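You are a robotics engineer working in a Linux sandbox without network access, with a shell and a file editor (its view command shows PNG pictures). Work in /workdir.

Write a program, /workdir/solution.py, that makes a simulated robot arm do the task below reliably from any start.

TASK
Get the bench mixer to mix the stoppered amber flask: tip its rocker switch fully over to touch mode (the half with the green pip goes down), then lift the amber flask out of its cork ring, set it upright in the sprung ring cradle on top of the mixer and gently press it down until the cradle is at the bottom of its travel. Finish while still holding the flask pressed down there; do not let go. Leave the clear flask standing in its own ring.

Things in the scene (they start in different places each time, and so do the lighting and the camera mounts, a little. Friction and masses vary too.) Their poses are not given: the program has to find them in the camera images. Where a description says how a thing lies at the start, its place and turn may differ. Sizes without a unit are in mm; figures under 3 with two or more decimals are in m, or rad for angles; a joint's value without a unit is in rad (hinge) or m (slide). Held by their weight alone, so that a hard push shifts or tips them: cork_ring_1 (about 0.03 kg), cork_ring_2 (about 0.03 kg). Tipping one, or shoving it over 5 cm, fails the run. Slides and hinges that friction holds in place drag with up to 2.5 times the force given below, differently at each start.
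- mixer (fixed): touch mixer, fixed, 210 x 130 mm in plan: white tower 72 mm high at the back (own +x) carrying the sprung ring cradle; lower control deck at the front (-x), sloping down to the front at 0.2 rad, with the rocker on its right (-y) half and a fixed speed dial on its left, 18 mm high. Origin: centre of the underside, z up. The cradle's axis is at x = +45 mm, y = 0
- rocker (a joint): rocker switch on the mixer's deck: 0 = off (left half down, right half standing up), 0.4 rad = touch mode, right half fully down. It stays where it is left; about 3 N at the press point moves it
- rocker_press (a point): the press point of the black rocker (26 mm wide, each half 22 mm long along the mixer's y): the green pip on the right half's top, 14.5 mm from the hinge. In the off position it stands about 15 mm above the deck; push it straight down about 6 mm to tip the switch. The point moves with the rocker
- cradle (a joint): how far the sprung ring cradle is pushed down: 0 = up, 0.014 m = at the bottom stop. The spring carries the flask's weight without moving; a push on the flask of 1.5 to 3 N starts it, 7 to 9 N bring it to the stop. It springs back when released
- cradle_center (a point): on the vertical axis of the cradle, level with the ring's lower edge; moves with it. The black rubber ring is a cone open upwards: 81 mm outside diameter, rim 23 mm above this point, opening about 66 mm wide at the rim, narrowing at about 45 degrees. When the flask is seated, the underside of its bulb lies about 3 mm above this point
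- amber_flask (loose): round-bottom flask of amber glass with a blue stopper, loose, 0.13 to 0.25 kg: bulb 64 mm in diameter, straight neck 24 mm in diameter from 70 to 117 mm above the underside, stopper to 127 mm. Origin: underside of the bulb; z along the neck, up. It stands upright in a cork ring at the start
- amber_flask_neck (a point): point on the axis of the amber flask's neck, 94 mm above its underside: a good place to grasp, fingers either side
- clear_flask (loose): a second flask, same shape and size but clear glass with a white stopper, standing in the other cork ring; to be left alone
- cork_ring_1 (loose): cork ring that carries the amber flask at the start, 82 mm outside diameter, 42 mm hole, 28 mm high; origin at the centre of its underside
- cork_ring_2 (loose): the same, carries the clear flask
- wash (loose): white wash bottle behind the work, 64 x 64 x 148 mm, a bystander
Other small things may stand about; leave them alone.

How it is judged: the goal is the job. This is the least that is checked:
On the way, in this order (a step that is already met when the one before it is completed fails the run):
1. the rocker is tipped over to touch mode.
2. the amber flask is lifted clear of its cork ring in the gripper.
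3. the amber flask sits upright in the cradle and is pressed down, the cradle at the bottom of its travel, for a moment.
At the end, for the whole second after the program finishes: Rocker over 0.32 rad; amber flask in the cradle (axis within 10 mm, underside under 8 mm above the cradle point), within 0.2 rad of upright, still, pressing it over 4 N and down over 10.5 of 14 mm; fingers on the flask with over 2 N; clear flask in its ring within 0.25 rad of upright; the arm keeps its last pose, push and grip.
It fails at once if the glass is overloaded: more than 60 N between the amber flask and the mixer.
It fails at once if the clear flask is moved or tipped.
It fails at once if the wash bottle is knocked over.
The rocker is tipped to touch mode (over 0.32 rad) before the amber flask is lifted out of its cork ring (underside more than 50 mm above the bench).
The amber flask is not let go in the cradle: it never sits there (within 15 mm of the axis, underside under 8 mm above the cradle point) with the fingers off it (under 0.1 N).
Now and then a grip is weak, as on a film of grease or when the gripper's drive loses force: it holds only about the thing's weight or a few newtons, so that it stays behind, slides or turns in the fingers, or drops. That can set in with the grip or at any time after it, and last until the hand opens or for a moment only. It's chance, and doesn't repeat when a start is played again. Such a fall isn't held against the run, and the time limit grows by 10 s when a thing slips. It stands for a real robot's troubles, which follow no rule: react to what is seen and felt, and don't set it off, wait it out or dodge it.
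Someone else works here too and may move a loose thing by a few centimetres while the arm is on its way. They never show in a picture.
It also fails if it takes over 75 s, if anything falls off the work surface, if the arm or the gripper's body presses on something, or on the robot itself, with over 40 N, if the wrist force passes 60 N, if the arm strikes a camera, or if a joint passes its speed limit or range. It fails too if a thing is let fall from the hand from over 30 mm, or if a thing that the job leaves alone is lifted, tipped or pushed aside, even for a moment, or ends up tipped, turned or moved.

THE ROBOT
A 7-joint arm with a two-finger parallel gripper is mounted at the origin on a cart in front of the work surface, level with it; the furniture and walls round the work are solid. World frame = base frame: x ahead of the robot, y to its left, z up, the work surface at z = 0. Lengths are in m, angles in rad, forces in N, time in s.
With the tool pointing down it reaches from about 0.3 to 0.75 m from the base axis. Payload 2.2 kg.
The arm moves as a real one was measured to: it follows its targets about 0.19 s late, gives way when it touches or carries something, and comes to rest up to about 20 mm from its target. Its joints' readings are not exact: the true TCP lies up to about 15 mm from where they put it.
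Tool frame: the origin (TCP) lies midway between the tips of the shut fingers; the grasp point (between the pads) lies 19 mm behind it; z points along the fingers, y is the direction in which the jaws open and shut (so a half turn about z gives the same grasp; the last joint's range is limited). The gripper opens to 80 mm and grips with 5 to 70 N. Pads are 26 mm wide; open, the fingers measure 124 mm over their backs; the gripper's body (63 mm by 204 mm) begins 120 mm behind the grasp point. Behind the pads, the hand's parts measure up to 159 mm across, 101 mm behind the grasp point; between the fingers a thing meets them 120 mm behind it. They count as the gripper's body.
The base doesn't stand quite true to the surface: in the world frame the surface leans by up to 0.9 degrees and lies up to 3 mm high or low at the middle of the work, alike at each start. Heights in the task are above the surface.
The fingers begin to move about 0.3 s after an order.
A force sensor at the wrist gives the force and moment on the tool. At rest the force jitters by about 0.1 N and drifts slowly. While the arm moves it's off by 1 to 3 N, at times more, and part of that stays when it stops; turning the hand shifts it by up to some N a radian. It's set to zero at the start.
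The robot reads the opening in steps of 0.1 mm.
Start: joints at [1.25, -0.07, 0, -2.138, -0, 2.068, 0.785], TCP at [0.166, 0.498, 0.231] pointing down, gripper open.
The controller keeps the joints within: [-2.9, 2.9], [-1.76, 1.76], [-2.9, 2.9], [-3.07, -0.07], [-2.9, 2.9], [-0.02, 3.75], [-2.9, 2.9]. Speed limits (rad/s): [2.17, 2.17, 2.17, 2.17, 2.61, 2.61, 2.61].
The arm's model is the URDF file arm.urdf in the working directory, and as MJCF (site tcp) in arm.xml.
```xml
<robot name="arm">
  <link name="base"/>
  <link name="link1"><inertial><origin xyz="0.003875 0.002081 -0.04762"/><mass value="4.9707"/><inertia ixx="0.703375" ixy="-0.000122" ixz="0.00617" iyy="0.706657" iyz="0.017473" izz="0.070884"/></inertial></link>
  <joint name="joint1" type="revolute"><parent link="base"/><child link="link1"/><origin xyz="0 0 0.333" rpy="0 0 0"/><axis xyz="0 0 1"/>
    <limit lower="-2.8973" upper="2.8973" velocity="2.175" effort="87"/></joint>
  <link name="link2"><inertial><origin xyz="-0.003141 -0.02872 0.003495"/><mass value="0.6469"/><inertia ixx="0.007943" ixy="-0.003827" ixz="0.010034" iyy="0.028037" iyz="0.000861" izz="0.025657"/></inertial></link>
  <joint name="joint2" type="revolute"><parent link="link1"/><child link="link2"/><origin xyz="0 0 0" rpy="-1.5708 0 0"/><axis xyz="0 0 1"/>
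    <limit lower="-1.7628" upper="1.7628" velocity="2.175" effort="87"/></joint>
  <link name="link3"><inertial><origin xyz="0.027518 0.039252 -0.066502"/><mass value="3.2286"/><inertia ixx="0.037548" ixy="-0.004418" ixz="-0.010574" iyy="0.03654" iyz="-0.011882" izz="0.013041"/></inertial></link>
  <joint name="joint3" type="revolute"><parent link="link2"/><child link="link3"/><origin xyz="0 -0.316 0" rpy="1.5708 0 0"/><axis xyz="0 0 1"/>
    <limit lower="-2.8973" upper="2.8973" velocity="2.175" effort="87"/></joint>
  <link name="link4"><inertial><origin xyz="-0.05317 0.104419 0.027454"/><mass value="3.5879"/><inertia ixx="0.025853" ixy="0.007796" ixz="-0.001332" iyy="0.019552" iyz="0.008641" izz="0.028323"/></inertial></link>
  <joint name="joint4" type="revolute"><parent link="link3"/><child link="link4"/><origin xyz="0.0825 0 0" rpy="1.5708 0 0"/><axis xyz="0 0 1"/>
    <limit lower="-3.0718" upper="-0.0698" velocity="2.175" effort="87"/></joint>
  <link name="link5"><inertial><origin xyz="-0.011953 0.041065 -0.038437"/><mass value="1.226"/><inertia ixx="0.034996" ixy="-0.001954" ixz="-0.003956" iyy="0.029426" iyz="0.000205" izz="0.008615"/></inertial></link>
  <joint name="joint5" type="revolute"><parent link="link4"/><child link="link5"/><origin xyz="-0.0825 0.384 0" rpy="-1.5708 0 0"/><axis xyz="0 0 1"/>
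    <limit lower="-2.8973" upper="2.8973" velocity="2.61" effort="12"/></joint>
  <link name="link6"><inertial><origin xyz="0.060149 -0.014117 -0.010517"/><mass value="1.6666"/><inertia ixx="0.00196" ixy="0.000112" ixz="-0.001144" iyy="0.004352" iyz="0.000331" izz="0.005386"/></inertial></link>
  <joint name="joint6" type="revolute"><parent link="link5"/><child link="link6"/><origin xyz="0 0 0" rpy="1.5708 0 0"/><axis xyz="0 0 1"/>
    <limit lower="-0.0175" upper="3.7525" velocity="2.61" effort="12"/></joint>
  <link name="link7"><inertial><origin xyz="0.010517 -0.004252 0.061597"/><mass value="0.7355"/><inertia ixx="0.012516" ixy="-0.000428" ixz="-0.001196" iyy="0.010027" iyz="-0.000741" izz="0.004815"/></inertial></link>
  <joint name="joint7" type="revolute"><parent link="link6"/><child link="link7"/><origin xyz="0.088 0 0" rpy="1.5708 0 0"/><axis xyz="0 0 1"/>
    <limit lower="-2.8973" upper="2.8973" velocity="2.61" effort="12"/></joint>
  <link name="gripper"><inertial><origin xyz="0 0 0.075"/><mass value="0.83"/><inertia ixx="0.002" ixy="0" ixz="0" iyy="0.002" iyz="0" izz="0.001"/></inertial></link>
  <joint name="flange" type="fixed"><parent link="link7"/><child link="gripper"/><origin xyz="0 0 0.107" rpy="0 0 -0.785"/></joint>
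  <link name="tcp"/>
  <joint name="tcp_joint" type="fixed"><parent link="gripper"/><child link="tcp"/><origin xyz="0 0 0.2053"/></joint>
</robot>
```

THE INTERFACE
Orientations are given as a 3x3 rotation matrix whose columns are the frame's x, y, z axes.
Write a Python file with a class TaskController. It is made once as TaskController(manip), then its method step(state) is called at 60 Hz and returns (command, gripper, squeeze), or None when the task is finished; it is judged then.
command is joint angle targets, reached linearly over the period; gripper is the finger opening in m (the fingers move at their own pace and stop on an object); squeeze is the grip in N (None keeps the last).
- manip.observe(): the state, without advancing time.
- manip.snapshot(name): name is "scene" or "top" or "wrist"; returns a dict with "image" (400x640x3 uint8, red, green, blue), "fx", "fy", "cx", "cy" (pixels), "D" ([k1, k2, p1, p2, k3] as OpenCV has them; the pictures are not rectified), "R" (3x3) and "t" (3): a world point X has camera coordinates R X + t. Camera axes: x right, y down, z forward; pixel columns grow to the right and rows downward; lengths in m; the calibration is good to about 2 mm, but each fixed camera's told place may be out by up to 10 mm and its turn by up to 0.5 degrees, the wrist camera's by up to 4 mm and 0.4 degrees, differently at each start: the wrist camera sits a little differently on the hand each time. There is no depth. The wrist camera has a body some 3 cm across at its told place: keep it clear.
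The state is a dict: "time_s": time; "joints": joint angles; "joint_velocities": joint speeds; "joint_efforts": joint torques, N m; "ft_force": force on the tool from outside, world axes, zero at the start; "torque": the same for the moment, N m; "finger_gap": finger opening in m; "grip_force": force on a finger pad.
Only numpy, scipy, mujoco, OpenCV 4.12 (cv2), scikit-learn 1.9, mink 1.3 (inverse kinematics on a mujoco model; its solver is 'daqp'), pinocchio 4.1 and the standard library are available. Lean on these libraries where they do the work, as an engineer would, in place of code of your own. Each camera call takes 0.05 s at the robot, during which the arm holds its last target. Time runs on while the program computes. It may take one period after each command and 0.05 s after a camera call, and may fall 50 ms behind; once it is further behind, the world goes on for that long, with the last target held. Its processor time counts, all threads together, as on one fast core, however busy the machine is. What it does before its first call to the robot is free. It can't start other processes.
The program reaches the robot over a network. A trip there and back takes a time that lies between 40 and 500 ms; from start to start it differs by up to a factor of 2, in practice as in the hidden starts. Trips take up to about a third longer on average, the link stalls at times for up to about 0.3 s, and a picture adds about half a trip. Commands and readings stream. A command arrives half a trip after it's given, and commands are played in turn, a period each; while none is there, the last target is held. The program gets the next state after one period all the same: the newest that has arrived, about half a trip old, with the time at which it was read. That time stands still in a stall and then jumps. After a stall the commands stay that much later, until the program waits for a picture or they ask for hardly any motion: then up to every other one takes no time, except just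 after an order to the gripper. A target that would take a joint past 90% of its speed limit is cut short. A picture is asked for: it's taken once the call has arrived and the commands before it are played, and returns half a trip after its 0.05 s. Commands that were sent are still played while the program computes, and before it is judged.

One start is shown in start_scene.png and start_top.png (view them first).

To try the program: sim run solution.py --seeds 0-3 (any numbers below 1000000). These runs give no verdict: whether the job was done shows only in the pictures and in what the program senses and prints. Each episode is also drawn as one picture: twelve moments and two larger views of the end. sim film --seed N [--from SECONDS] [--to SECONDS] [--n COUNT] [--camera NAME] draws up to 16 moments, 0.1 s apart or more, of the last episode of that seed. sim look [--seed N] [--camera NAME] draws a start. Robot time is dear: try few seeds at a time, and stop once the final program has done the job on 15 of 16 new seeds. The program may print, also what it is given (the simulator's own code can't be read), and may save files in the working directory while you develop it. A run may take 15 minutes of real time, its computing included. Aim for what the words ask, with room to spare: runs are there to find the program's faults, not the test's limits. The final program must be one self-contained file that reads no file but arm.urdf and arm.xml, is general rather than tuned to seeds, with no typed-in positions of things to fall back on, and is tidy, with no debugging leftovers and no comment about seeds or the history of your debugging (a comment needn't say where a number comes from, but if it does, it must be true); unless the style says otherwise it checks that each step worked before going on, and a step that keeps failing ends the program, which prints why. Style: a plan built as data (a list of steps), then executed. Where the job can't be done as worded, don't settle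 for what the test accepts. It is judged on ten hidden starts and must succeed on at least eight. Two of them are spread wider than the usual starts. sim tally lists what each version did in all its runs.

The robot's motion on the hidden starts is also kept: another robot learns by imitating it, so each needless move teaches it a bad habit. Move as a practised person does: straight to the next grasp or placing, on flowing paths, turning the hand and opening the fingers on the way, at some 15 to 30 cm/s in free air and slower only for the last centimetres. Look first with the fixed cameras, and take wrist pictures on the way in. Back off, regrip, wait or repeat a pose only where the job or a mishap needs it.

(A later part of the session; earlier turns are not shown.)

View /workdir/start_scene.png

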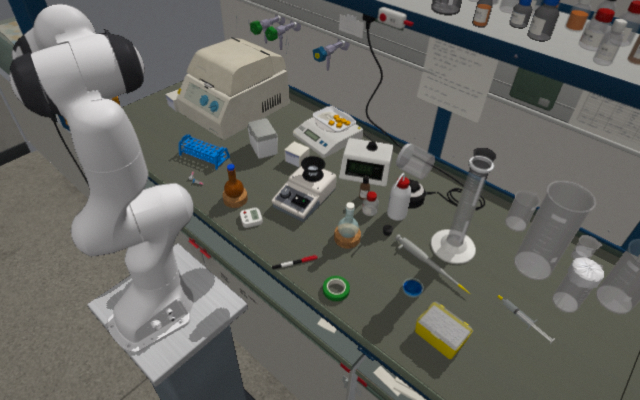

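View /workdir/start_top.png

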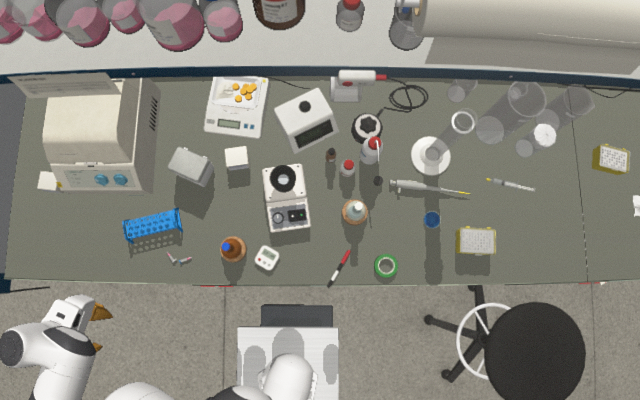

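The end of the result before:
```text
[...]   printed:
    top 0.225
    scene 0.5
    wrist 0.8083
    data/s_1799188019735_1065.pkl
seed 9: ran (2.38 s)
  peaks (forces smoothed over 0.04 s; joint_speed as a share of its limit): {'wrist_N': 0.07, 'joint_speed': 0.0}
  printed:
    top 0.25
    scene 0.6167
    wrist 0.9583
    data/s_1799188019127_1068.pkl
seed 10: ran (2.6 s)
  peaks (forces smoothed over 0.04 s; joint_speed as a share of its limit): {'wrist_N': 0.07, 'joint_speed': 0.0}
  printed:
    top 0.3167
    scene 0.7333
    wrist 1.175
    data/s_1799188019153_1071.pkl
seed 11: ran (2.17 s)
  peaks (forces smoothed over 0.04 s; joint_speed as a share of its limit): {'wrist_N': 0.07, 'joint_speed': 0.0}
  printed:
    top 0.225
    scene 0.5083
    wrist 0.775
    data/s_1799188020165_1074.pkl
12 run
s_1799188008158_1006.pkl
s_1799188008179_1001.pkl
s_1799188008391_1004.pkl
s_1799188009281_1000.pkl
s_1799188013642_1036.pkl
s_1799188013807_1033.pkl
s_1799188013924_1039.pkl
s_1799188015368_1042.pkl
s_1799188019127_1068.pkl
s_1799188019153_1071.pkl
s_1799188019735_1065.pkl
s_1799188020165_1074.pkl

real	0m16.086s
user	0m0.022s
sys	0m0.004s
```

```bash
cd /workdir; python - <<'E'
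import glob,os,pickle,numpy as np,cv2,mujoco
fs=sorted(glob.glob('data/s_*'),key=lambda f:int(f.split('_')[-1][:-4]))
for i,f in enumerate(fs): os.rename(f,'data/start%d.pkl'%i)
np.set_printoptions(precision=4,suppress=True)
m=mujoco.MjModel.from_xml_path('arm.xml');dd=mujoco.MjData(m)
T=[];S=[]
for i in range(12):
    d=pickle.load(open('data/start%d.pkl'%i,'rb'))
    if i<3:
      for n in ('top','scene','wrist'):
        c=d[n];print(n,{k:v for k,v in c.items() if k not in('image','R','t')},'pos',-np.array(c['R']).T@c['t']);print(np.array(c['R']))
      dd.qpos[:]=d['st']['joints'];mujoco.mj_kinematics(m,dd);R=dd.site_xmat[0].reshape(3,3);p=dd.site_xpos[0]
      print('tcp',p,R,'cam in tool',R.T@(-np.array(c['R']).T@c['t']-p),R.T@np.array(c['R']).T, d['st'],sep='\n')
    T.append(cv2.resize(d['top']['image'][120:290,180:420],None,fx=2,fy=2,interpolation=cv2.INTER_CUBIC))
    S.append(cv2.resize(d['scene']['image'][120:290,180:420],None,fx=2,fy=2,interpolation=cv2.INTER_CUBIC))
for n,L in(('T',T),('S',S)):
    cv2.imwrite('pics/%s.png'%n,np.vstack([np.hstack(L[i:i+3]) for i in range(0,12,3)])[...,::-1])
E
```

View /workdir/pics/T.png

View /workdir/pics/S.png

```text
top {'fx': 437.84972835841353, 'fy': 437.84972835841353, 'cx': 314.7580918409173, 'cy': 199.41886666353605, 'D': array([-0.1244,  0.    ,  0.    ,  0.    ,  0.    ])} pos [ 0.3518 -0.0521  1.3944]
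[[-0.0002 -0.9999  0.011 ]
 [-0.9884 -0.0015 -0.1516]
 [ 0.1516 -0.0109 -0.9884]]
scene {'fx': 448.5119447923389, 'fy': 448.5119447923389, 'cx': 314.4144971043438, 'cy': 196.15137976021273, 'D': array([-0.0219,  0.    ,  0.    ,  0.    ,  0.    ])} pos [-0.2499 -0.756   1.054 ]
[[ 0.6303 -0.7759 -0.0264]
 [-0.5455 -0.4185 -0.7261]
 [ 0.5523  0.4721 -0.6871]]
wrist {'fx': 432.0434833040451, 'fy': 432.0434833040451, 'cx': 316.12662197922566, 'cy': 204.7383428550802, 'D': array([0.0027, 0.    , 0.    , 0.    , 0.    ])} pos [0.1723 0.5823 0.412 ]
[[ 0.9491 -0.3149  0.    ]
 [-0.3018 -0.9096  0.2857]
 [-0.0899 -0.2711 -0.9583]]
tcp
[0.1648 0.496  0.2265]
[[ 0.3153  0.949  -0.003 ]
 [ 0.9489 -0.3153 -0.0091]
 [-0.0096 -0.     -1.    ]]
cam in tool
[ 0.0825 -0.0201 -0.1863]
[[ 0.0005 -0.961  -0.2765]
 [ 1.      0.0004  0.0001]
 [-0.     -0.2765  0.961 ]]
{'time_s': 0.0, 'joints': array([ 1.25  , -0.0648,  0.    , -2.1419, -0.    ,  2.0675,  0.785 ]), 'joint_velocities': array([-0.0008, -0.0008, -0.0005, -0.0003,  0.0003,  0.0013,  0.0002]), 'joint_efforts': array([ -0.1539, -28.6932,  -0.2296,  23.7214,   0.5532,   2.6909,
         0.0629]), 'ft_force': array([0., 0., 0.]), 'torque': array([-0.0019, -0.0012, -0.0029]), 'grip_force': 0.0, 'finger_gap': 0.080454}
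top {'fx': 437.84972835841353, 'fy': 437.84972835841353, 'cx': 314.7580918409173, 'cy': 199.41886666353605, 'D': array([-0.1244,  0.    ,  0.    ,  0.    ,  0.    ])} pos [ 0.3466 -0.0613  1.3868]
[[-0.0189 -0.9998  0.0107]
 [-0.9916  0.0174 -0.1279]
 [ 0.1277 -0.013  -0.9917]]
scene {'fx': 448.5119447923389, 'fy': 448.5119447923389, 'cx': 314.4144971043438, 'cy': 196.15137976021273, 'D': array([-0.0219,  0.    ,  0.    ,  0.    ,  0.    ])} pos [-0.232  -0.7365  1.0525]
[[ 0.6426 -0.7662 -0.0025]
 [-0.5226 -0.4359 -0.7327]
 [ 0.5603  0.4722 -0.6805]]
wrist {'fx': 432.0434833040451, 'fy': 432.0434833040451, 'cx': 316.12662197922566, 'cy': 204.7383428550802, 'D': array([0.0027, 0.    , 0.    , 0.    , 0.    ])} pos [0.1723 0.5823 0.412 ]
[[ 0.9491 -0.3149  0.    ]
 [-0.3018 -0.9096  0.2857]
 [-0.0899 -0.2711 -0.9583]]
tcp
[0.1648 0.496  0.2265]
[[ 0.3153  0.949  -0.003 ]
 [ 0.9489 -0.3153 -0.0091]
 [-0.0096 -0.     -1.    ]]
cam in tool
[ 0.0825 -0.0201 -0.1863]
[[ 0.0005 -0.961  -0.2765]
 [ 1.      0.0004  0.0001]
 [-0.     -0.2765  0.961 ]]
{'time_s': 0.0, 'joints': array([ 1.25  , -0.0648,  0.    , -2.1419,  0.    ,  2.0675,  0.785 ]), 'joint_velocities': array([-0.0006, -0.0005,  0.0011,  0.0004,  0.0004,  0.0006,  0.0005]), 'joint_efforts': array([ -0.1534, -28.6894,  -0.2277,  23.726 ,   0.5567,   2.6924,
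         0.0628]), 'ft_force': array([0., 0., 0.]), 'torque': array([ 0.0028, -0.0064,  0.0019]), 'grip_force': 0.0, 'finger_gap': 0.080454}
top {'fx': 437.84972835841353, 'fy': 437.84972835841353, 'cx': 314.7580918409173, 'cy': 199.41886666353605, 'D': array([-0.1244,  0.    ,  0.    ,  0.    ,  0.    ])} pos [ 0.3366 -0.0704  1.4203]
[[-0.0298 -0.9996  0.0009]
 [-0.9883  0.0293 -0.1495]
 [ 0.1494 -0.0053 -0.9888]]
scene {'fx': 448.5119447923389, 'fy': 448.5119447923389, 'cx': 314.4144971043438, 'cy': 196.15137976021273, 'D': array([-0.0219,  0.    ,  0.    ,  0.    ,  0.    ])} pos [-0.2558 -0.753   1.0587]
[[ 0.646  -0.7634  0.0012]
 [-0.5233 -0.4439 -0.7274]
 [ 0.5558  0.4693 -0.6862]]
wrist {'fx': 432.0434833040451, 'fy': 432.0434833040451, 'cx': 316.12662197922566, 'cy': 204.7383428550802, 'D': array([0.0027, 0.    , 0.    , 0.    , 0.    ])} pos [0.1723 0.5823 0.412 ]
[[ 0.9491 -0.3149  0.    ]
 [-0.3018 -0.9096  0.2857]
 [-0.0899 -0.2711 -0.9583]]
tcp
[0.1648 0.496  0.2265]
[[ 0.3153  0.949  -0.003 ]
 [ 0.9489 -0.3153 -0.0091]
 [-0.0096 -0.     -1.    ]]
cam in tool
[ 0.0825 -0.0201 -0.1863]
[[ 0.0005 -0.961  -0.2765]
 [ 1.      0.0004  0.0001]
 [-0.     -0.2765  0.961 ]]
{'time_s': 0.0, 'joints': array([ 1.25  , -0.0648,  0.    , -2.1419, -0.    ,  2.0675,  0.785 ]), 'joint_velocities': array([ 0.0006, -0.0002,  0.0007, -0.0009,  0.0003,  0.0002,  0.0002]), 'joint_efforts': array([ -0.154 , -28.6929,  -0.2335,  23.7213,   0.5543,   2.6911,
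         0.0587]), 'ft_force': array([0., 0., 0.]), 'torque': array([ 0.0007,  0.0037, -0.002 ]), 'grip_force': 0.0, 'finger_gap': 0.080454}
```

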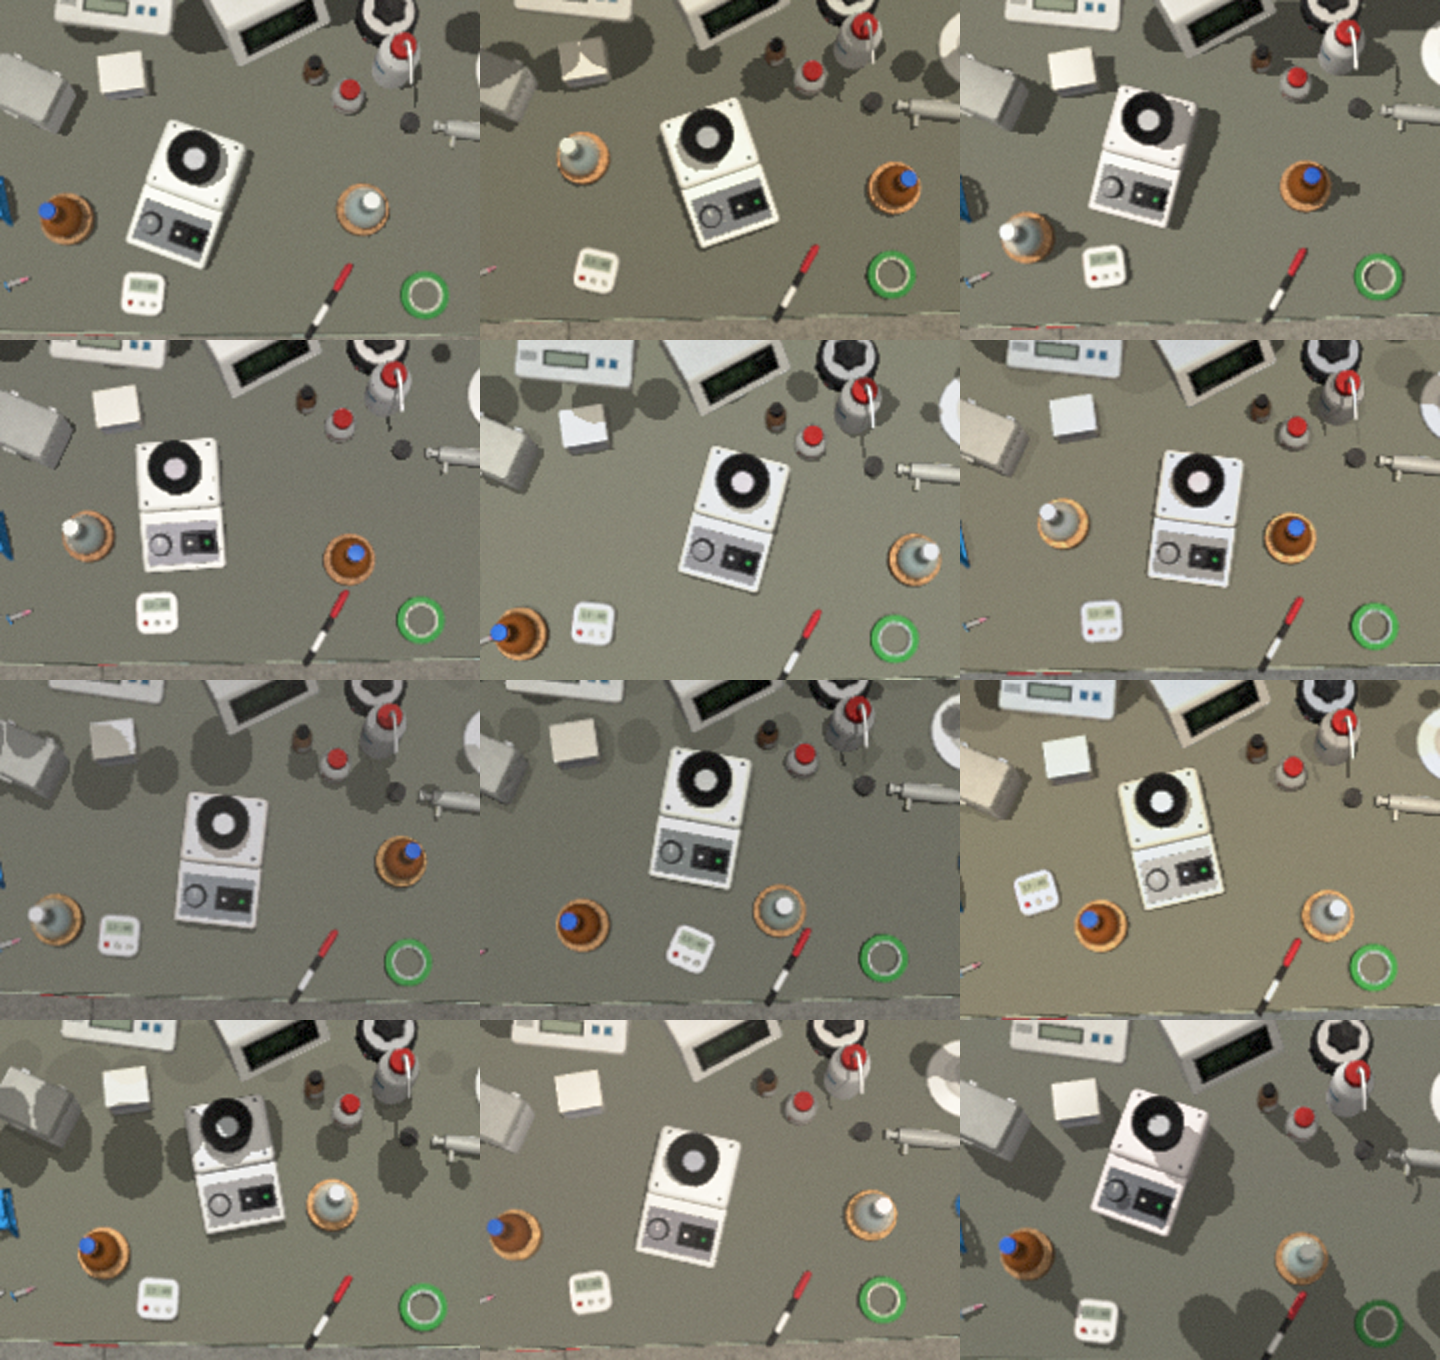

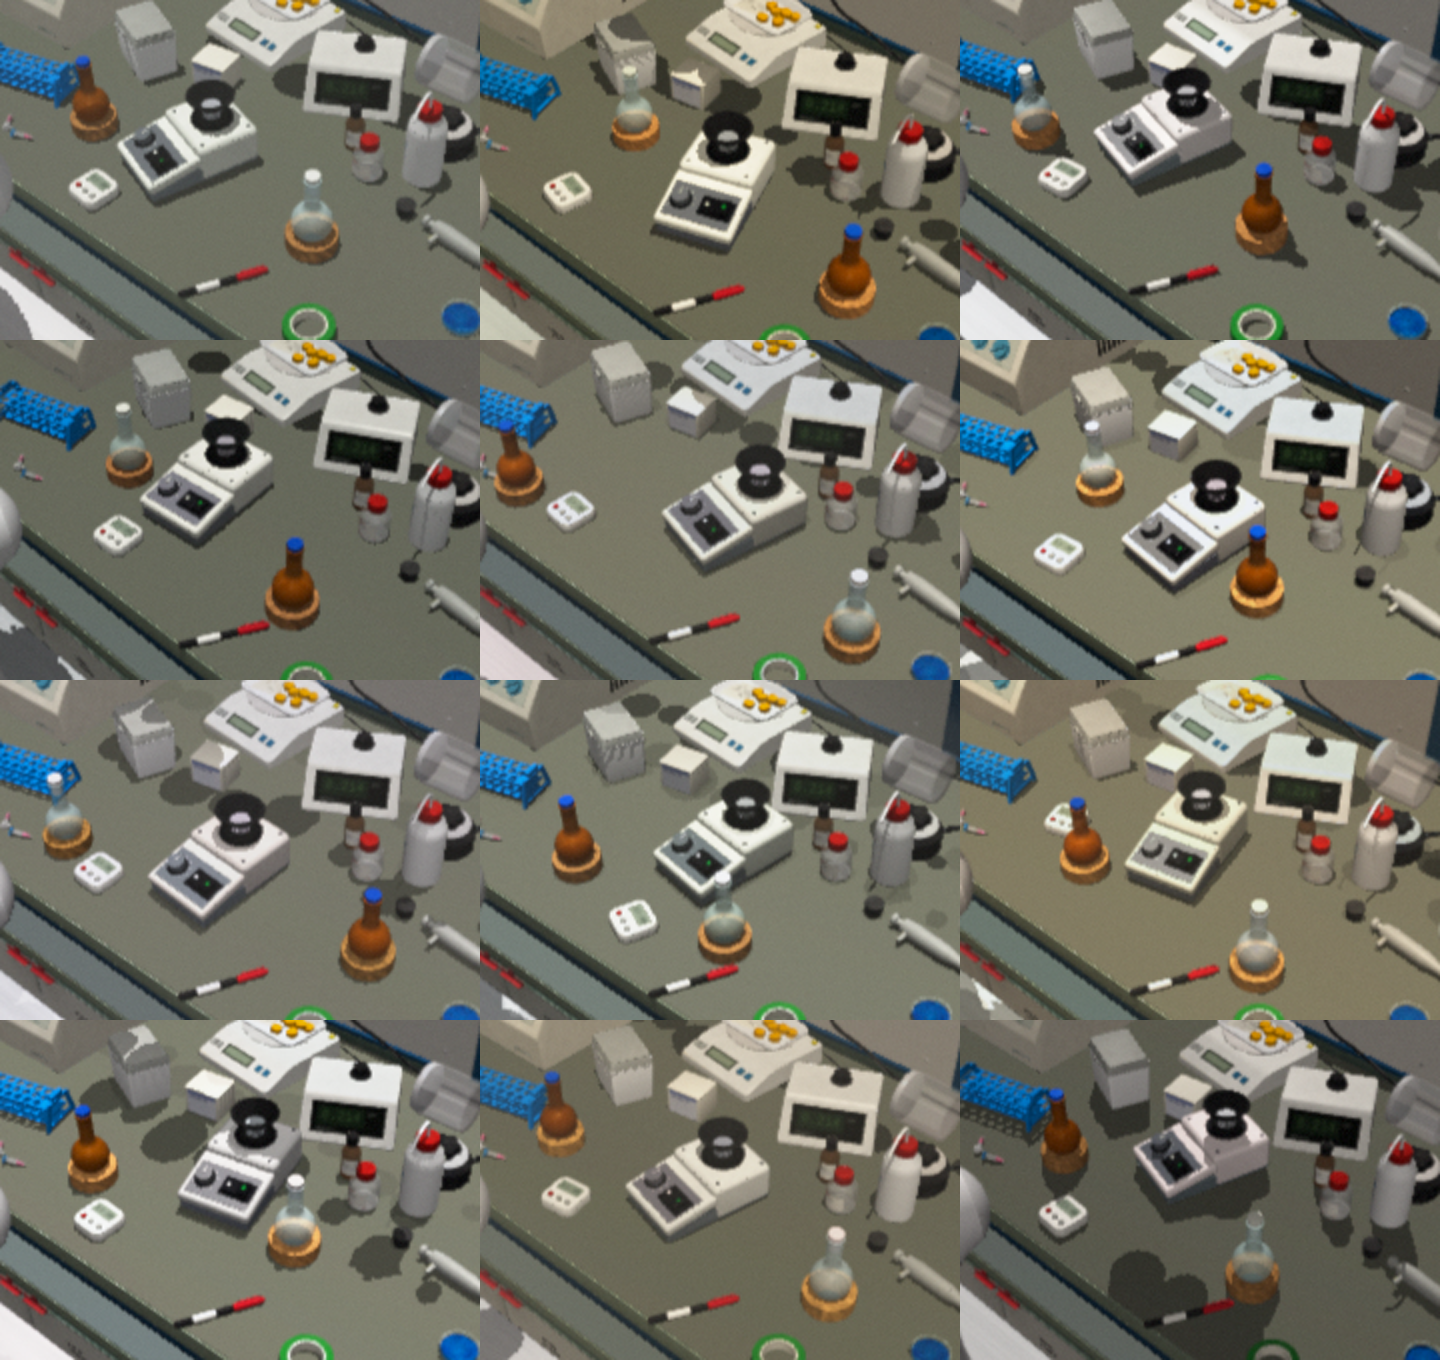

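```bash
cd /workdir; cat > c0.py <<'E'
import numpy as np,cv2
class View:
    def __init__(s,c):
        s.image=c['image'];s.K=np.array([[c['fx'],0,c['cx']],[0,c['fy'],c['cy']],[0,0,1.]]);s.D=np.array(c['D'],float)
        s.R=np.array(c['R']);s.t=np.array(c['t']);s.eye=-s.R.T@s.t
    def project(s,P):
        c=np.asarray(P)@s.R.T+s.t;u=c[...,:2]/c[...,2:];r2=(u*u).sum(-1,keepdims=True)
        return u*(1+s.D[0]*r2)*s.K[0,0]+s.K[:2,2]
    def rays(s,px):
        u=cv2.undistortPoints(np.asarray(px,float).reshape(-1,1,2),s.K,s.D)[:,0]
        d=np.c_[u,np.ones(len(u))]@s.R;return d/np.linalg.norm(d,axis=1)[:,None]
    def at(s,px,z):
        d=s.rays(px)[0];return s.eye+d*(z-s.eye[2])/d[2]
def blobs(score,th,amin=1):
    n,l,st,c=cv2.connectedComponentsWithStats((score>th).astype(np.uint8));o=[]
    for i in range(1,n):
        if st[i,4]<amin: continue
        x,y,w,h,a=st[i];W=score[y:y+h,x:x+w]*(l[y:y+h,x:x+w]==i);m=cv2.moments(W.astype(np.float32))
        o.append((np.array([x+m['m10']/m['m00'],y+m['m01']/m['m00']]),a,W.max()))
    return o
def coarse(v,zr=.115,zp=.055):
    im=v.image.astype(np.float32);r,g,b=im.transpose(2,0,1);gray=im.mean(2);L=np.log(gray+10)
    sc=v.K[0,0]/(v.eye[2]-zr)
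    yy,xx=np.mgrid[-18:19,-18:19];rr=np.hypot(xx,yy)/sc
    f=lambda m:cv2.filter2D(L,-1,(m/m.sum()).astype(np.float32))
    dk=f((rr>.022)&(rr<.036));S=np.minimum(f(rr<.012),f((rr>.044)&(rr<.052)))-dk
    y,x=np.unravel_index(S.argmax(),S.shape);ring=max(blobs(S,S.max()*.7),key=lambda b:b[2])[0]
    R=v.at(ring,zr)
    ps=[p for p in blobs(g-np.maximum(r,b),20) if p[1]<25 and .08<np.linalg.norm((v.at(p[0],zp)-R)[:2])<.13]
    pip=max(ps,key=lambda b:b[2])[0]
    am=((r>1.6*g)&(g>1.3*b)).astype(np.float32)
    bs=blobs(b-np.maximum(r,g),40,10)
    def sco(bb):
        P=v.at(bb[0],.133);P[2]=.04;u=v.project(P).astype(int);return am[max(u[1]-8,0):u[1]+9,max(u[0]-8,0):u[0]+9].sum()
    stp=max(bs,key=sco)[0]
    return ring,pip,stp,S
E
cat > t0.py <<'E'
from c0 import *
import pickle
np.set_printoptions(precision=4,suppress=True,linewidth=200)
def tri(a,pa,b,pb):
    A=0;B=0
    for v,p in((a,pa),(b,pb)):
        d=v.rays(p)[0];M=np.eye(3)-np.outer(d,d);A=A+M;B=B+M@v.eye
    return np.linalg.solve(A,B)
for i in range(12):
    d=pickle.load(open('data/start%d.pkl'%i,'rb'));v=View(d['top']);s=View(d['scene'])
    ring,pip,stp,S=coarse(v)
    r,g,b=s.image.astype(np.float32).transpose(2,0,1)
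    near=lambda B,P:min(B,key=lambda q:np.linalg.norm(q[0]-s.project(P)))[0]
    P=tri(v,pip,s,near(blobs(g-np.maximum(r,b),15),v.at(pip,.055)))
    Q=tri(v,stp,s,near(blobs(b-np.maximum(r,g*1.5),30,10),v.at(stp,.13)))
    print(i,v.at(ring,.115),P,Q,np.linalg.norm((v.at(ring,.115)-v.at(pip,.055))[:2]).round(4),np.array(sorted([b[2] for b in blobs(S,.3)])[-3:]))
W=[pickle.load(open('data/start%d.pkl'%i,'rb'))['wrist']['image'][220:320,200:520] for i in range(12)]
cv2.imwrite('pics/W.png',cv2.resize(np.vstack([np.hstack(W[i:i+2]) for i in range(0,12,2)]),None,fx=2,fy=2)[...,::-1])
E
python t0.py
```

View /workdir/pics/W.png

```text
Traceback (most recent call last):
  File "/workdir/t0.py", line 14, in <module>
    P=tri(v,pip,s,near(blobs(g-np.maximum(r,b),15),v.at(pip,.055)))
                       ~~~~~^^^^^^^^^^^^^^^^^^^^^^
  File "/workdir/c0.py", line 19, in blobs
    o.append((np.array([x+m['m10']/m['m00'],y+m['m01']/m['m00']]),a,W.max()))
                          ~~~~~~~~^~~~~~~~~
ZeroDivisionError: float division by zero
```

```text
The path /workdir/pics/W.png does not exist. Please provide a valid path.
```

```bash
cd /workdir; sed -i "s/m=cv2.moments(W.astype(np.float32))/m=dict(m00=W.sum(),m10=W.sum(0)@np.arange(w),m01=W.sum(1)@np.arange(h))/" c0.py; python t0.py
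```

View /workdir/pics/W.png

```text
0 [0.5506 0.0461 0.115 ] [0.4308 0.0502 0.0635] [0.467  0.258  0.1439] 0.1171 [0.4147 0.4501 1.6198]
1 [ 0.5455 -0.0151  0.115 ] [ 0.4584 -0.0925  0.0645] [ 0.4806 -0.3103  0.144 ] 0.1171 [0.4769 0.4867 1.5708]
2 [0.5998 0.0451 0.115 ] [0.4773 0.0455 0.0625] [ 0.4972 -0.1918  0.1435] 0.1163 [0.4566 0.4706 1.6846]
3 [0.5778 0.0615 0.115 ] [0.4668 0.0183 0.0674] [ 0.4409 -0.2019  0.1508] 0.1164 [0.4333 0.4511 1.6293]
4 [ 0.5733 -0.0765  0.115 ] [ 0.4574 -0.0808  0.0651] [0.3622 0.2778 0.1419] 0.115 [0.4663 0.4962 1.7506]
5 [ 0.5651 -0.035   0.115 ] [ 0.4507 -0.0562  0.0633] [ 0.4877 -0.1766  0.1449] 0.1154 [0.492  0.5162 1.797 ]
6 [ 0.5457 -0.0176  0.115 ] [ 0.4296 -0.0466  0.0826] [ 0.504  -0.295   0.1629] 0.1163 [0.3599 0.3851 1.2115]
7 [ 0.6148 -0.0358  0.115 ] [ 0.4979 -0.0514  0.0582] [0.4046 0.161  0.1406] 0.1155 [0.4769 0.4997 1.8089]
8 [0.6022 0.0105 0.115 ] [ 0.5029 -0.0525  0.073 ] [0.4258 0.1135 0.1494] 0.1164 [0.4741 0.4931 1.6502]
9 [0.6222 0.0056 0.115 ] [ 0.5183 -0.0507  0.0647] [0.4316 0.2098 0.1441] 0.115 [0.4911 0.5084 1.4042]
10 [ 0.5609 -0.0117  0.115 ] [ 0.4447 -0.0244  0.0787] [0.4642 0.276  0.1579] 0.1161 [0.3801 0.3834 1.1476]
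11 [0.6223 0.0313 0.115 ] [0.5085 0.0311 0.0557] [0.4378 0.2442 0.1333] 0.1144 [0.4548 0.4684 1.6783]
```

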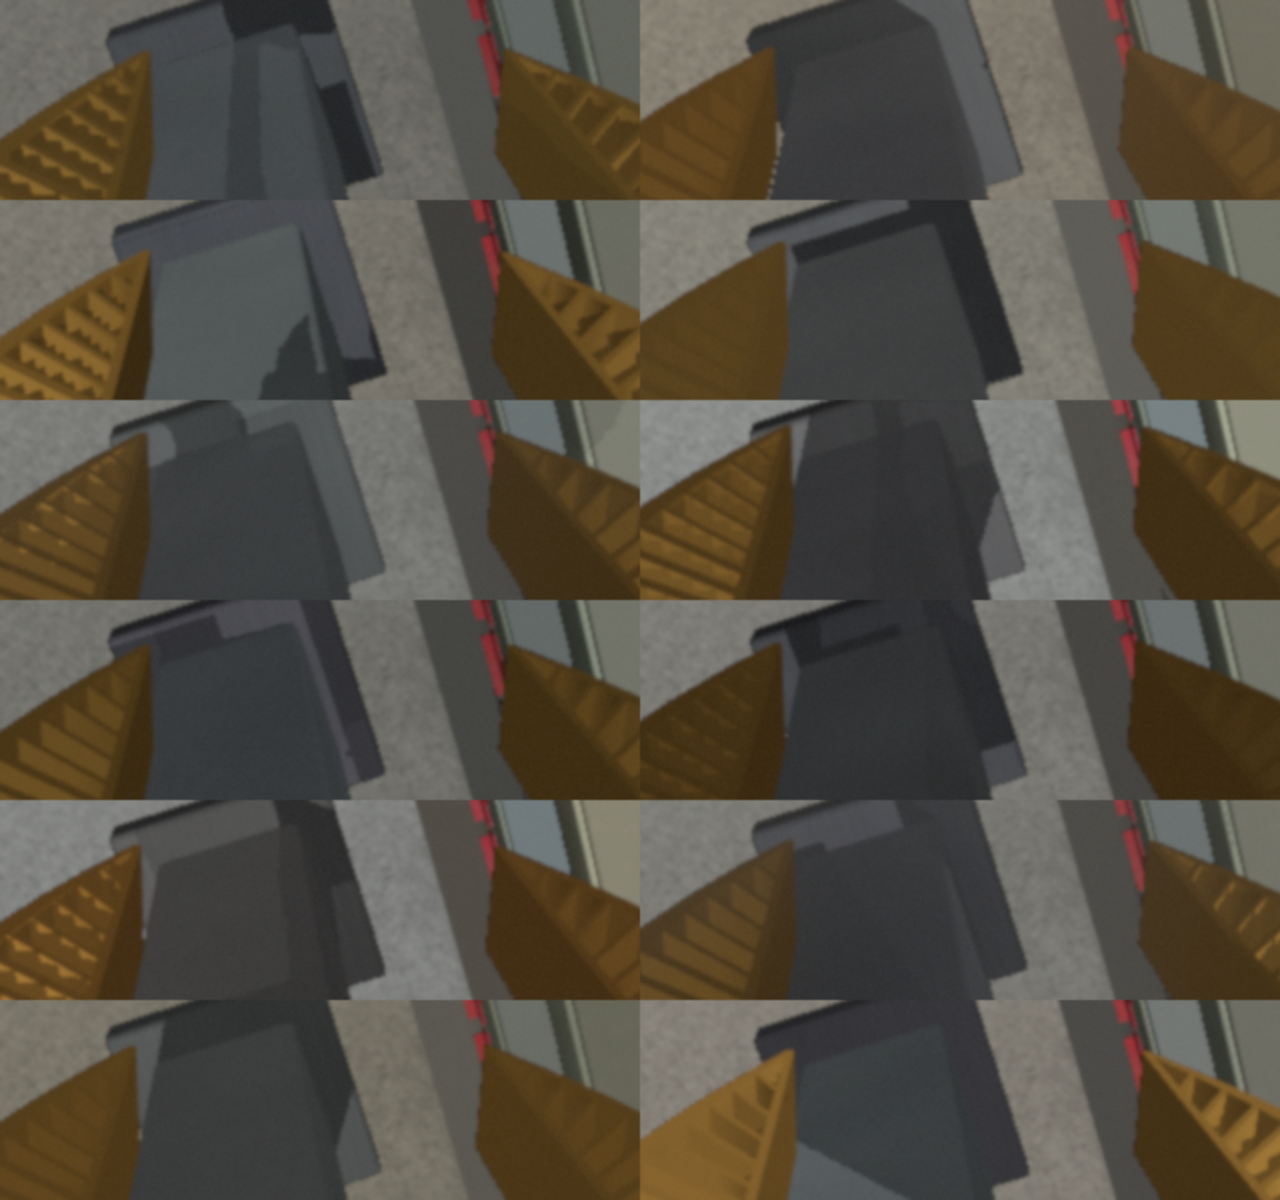

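```bash
cd /workdir; cp c0.py probe1.py; cat >> probe1.py <<'E'
import mujoco,pickle,os
from scipy.spatial.transform import Rotation as Rot
def down(y): return Rot.from_euler('z',y).as_matrix()@np.diag([1,-1,-1.])
class TaskController:
    def __init__(s,m):
        s.M=mujoco.MjModel.from_xml_path('arm.xml');s.d=mujoco.MjData(s.M);s.m=m;s.g=s.run();s.log=[];s.pics=[];s.grip=.08
    def fk(s,q):
        s.d.qpos[:]=q;mujoco.mj_kinematics(s.M,s.d);mujoco.mj_comPos(s.M,s.d);return s.d.site_xpos[0].copy(),s.d.site_xmat[0].reshape(3,3).copy()
    def ik(s,p,R):
        q=s.q.copy();J=np.zeros((6,7))
        for _ in range(3):
            a,B=s.fk(q);mujoco.mj_jacSite(s.M,s.d,J[:3],J[3:],0);J[:,2]=0
            q+=np.linalg.lstsq(J,np.r_[p-a,Rot.from_matrix(R@B.T).as_rotvec()],rcond=None)[0]
        return q
    def move(s,p,y,T,w=.8):
        p0,y0=s.p,s.y;n=int(T*60)
        for i in range(1,n+1):
            u=i/n;u=u**3*(10-15*u+6*u*u);s.p=p0+(np.array(p)-p0)*u;s.y=y0+(y-y0)*u;s.q=s.ik(s.p,down(s.y));yield
        for i in range(int(w*60)):yield
    def snap(s,n='wrist'):
        c=s.m.snapshot(n);s.pics.append((n,c,s.m.observe(),len(s.log)));return View(c)
    def run(s):
        s.q=np.array([1.25,-.07,0,-2.138,0,2.068,.785]);s.p,R=s.fk(s.q);s.y=np.arctan2(R[1,0],R[0,0])
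        v=s.snap('top');s.snap();ring,pip,stp,_=coarse(v);C=v.at(ring,.115);P=v.at(pip,.064);F=v.at(stp,.144)
        yaw=np.arctan2(*(C-P)[1::-1])-.32
        yield from s.move([P[0],P[1],.25],yaw,2.5,0);s.snap()
        yield from s.move(s.p,yaw,.1,.7);s.snap();s.grip=0
        yield from s.move([P[0]+.02,P[1],.19],yaw,1);s.snap()
        yield from s.move([P[0],P[1],.11],yaw,1);s.snap();s.snap('scene')
        yield from s.move([P[0],P[1],.095],yaw,1);s.snap()
        yield from s.move([P[0],P[1],.24],yaw,1,0);s.grip=.08
        yield from s.move([F[0],F[1],.24],yaw,1.5);s.snap()
        yield from s.move([F[0],F[1],.185],yaw,1);s.snap();s.grip=.05
        yield from s.move([F[0]+.01,F[1],.185],yaw,.5)
        yield from s.move([F[0]+.01,F[1]+.01,.185],yaw,.5)
        yield from s.move([F[0]-.04,F[1],.185],yaw+.5,1);s.snap()
        pickle.dump((s.log,s.pics),open('data/p1_%d.pkl'%int(F[1]*1000),'wb'));print(F)
    def step(s,st):
        s.st=st
        try: next(s.g)
        except StopIteration: return None
        s.log.append((st,s.q.copy()));return s.q,s.grip,20
E
sim run probe1.py --seeds 0-1; ls data; python - <<'E'
import pickle,glob,cv2,numpy as np
for k,f in enumerate(sorted(glob.glob('/workdir/data/p1_*'))):
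    log,pics=pickle.load(open(f,'rb'));L=[p[1]['image'] for p in pics[2:]]
    cv2.imwrite('/workdir/pics/P%d.png'%k,np.vstack([np.hstack(L[i:i+3]) for i in range(0,9,3)])[...,::-1])
E
```

View /workdir/pics/P0.png

View /workdir/pics/P1.png

```text
seed 0: ran (23.27 s)
  peaks (forces smoothed over 0.04 s; joint_speed as a share of its limit): {'wrist_N': 1.38, 'joint_speed': 0.44}
  printed:
    [0.46928428 0.25606924 0.144     ]
seed 1: ran (22.52 s)
  peaks (forces smoothed over 0.04 s; joint_speed as a share of its limit): {'wrist_N': 1.35, 'joint_speed': 0.61}
  printed:
    [ 0.47515249 -0.30448968  0.144     ]
seed 0 drawn, picture: /workdir/pics/film_14_0.png
seed 1 drawn, picture: /workdir/pics/film_14_1.png
2 run
p1_-304.pkl
p1_256.pkl
start0.pkl
start1.pkl
start10.pkl
start11.pkl
start2.pkl
start3.pkl
start4.pkl
start5.pkl
start6.pkl
start7.pkl
start8.pkl
start9.pkl
```

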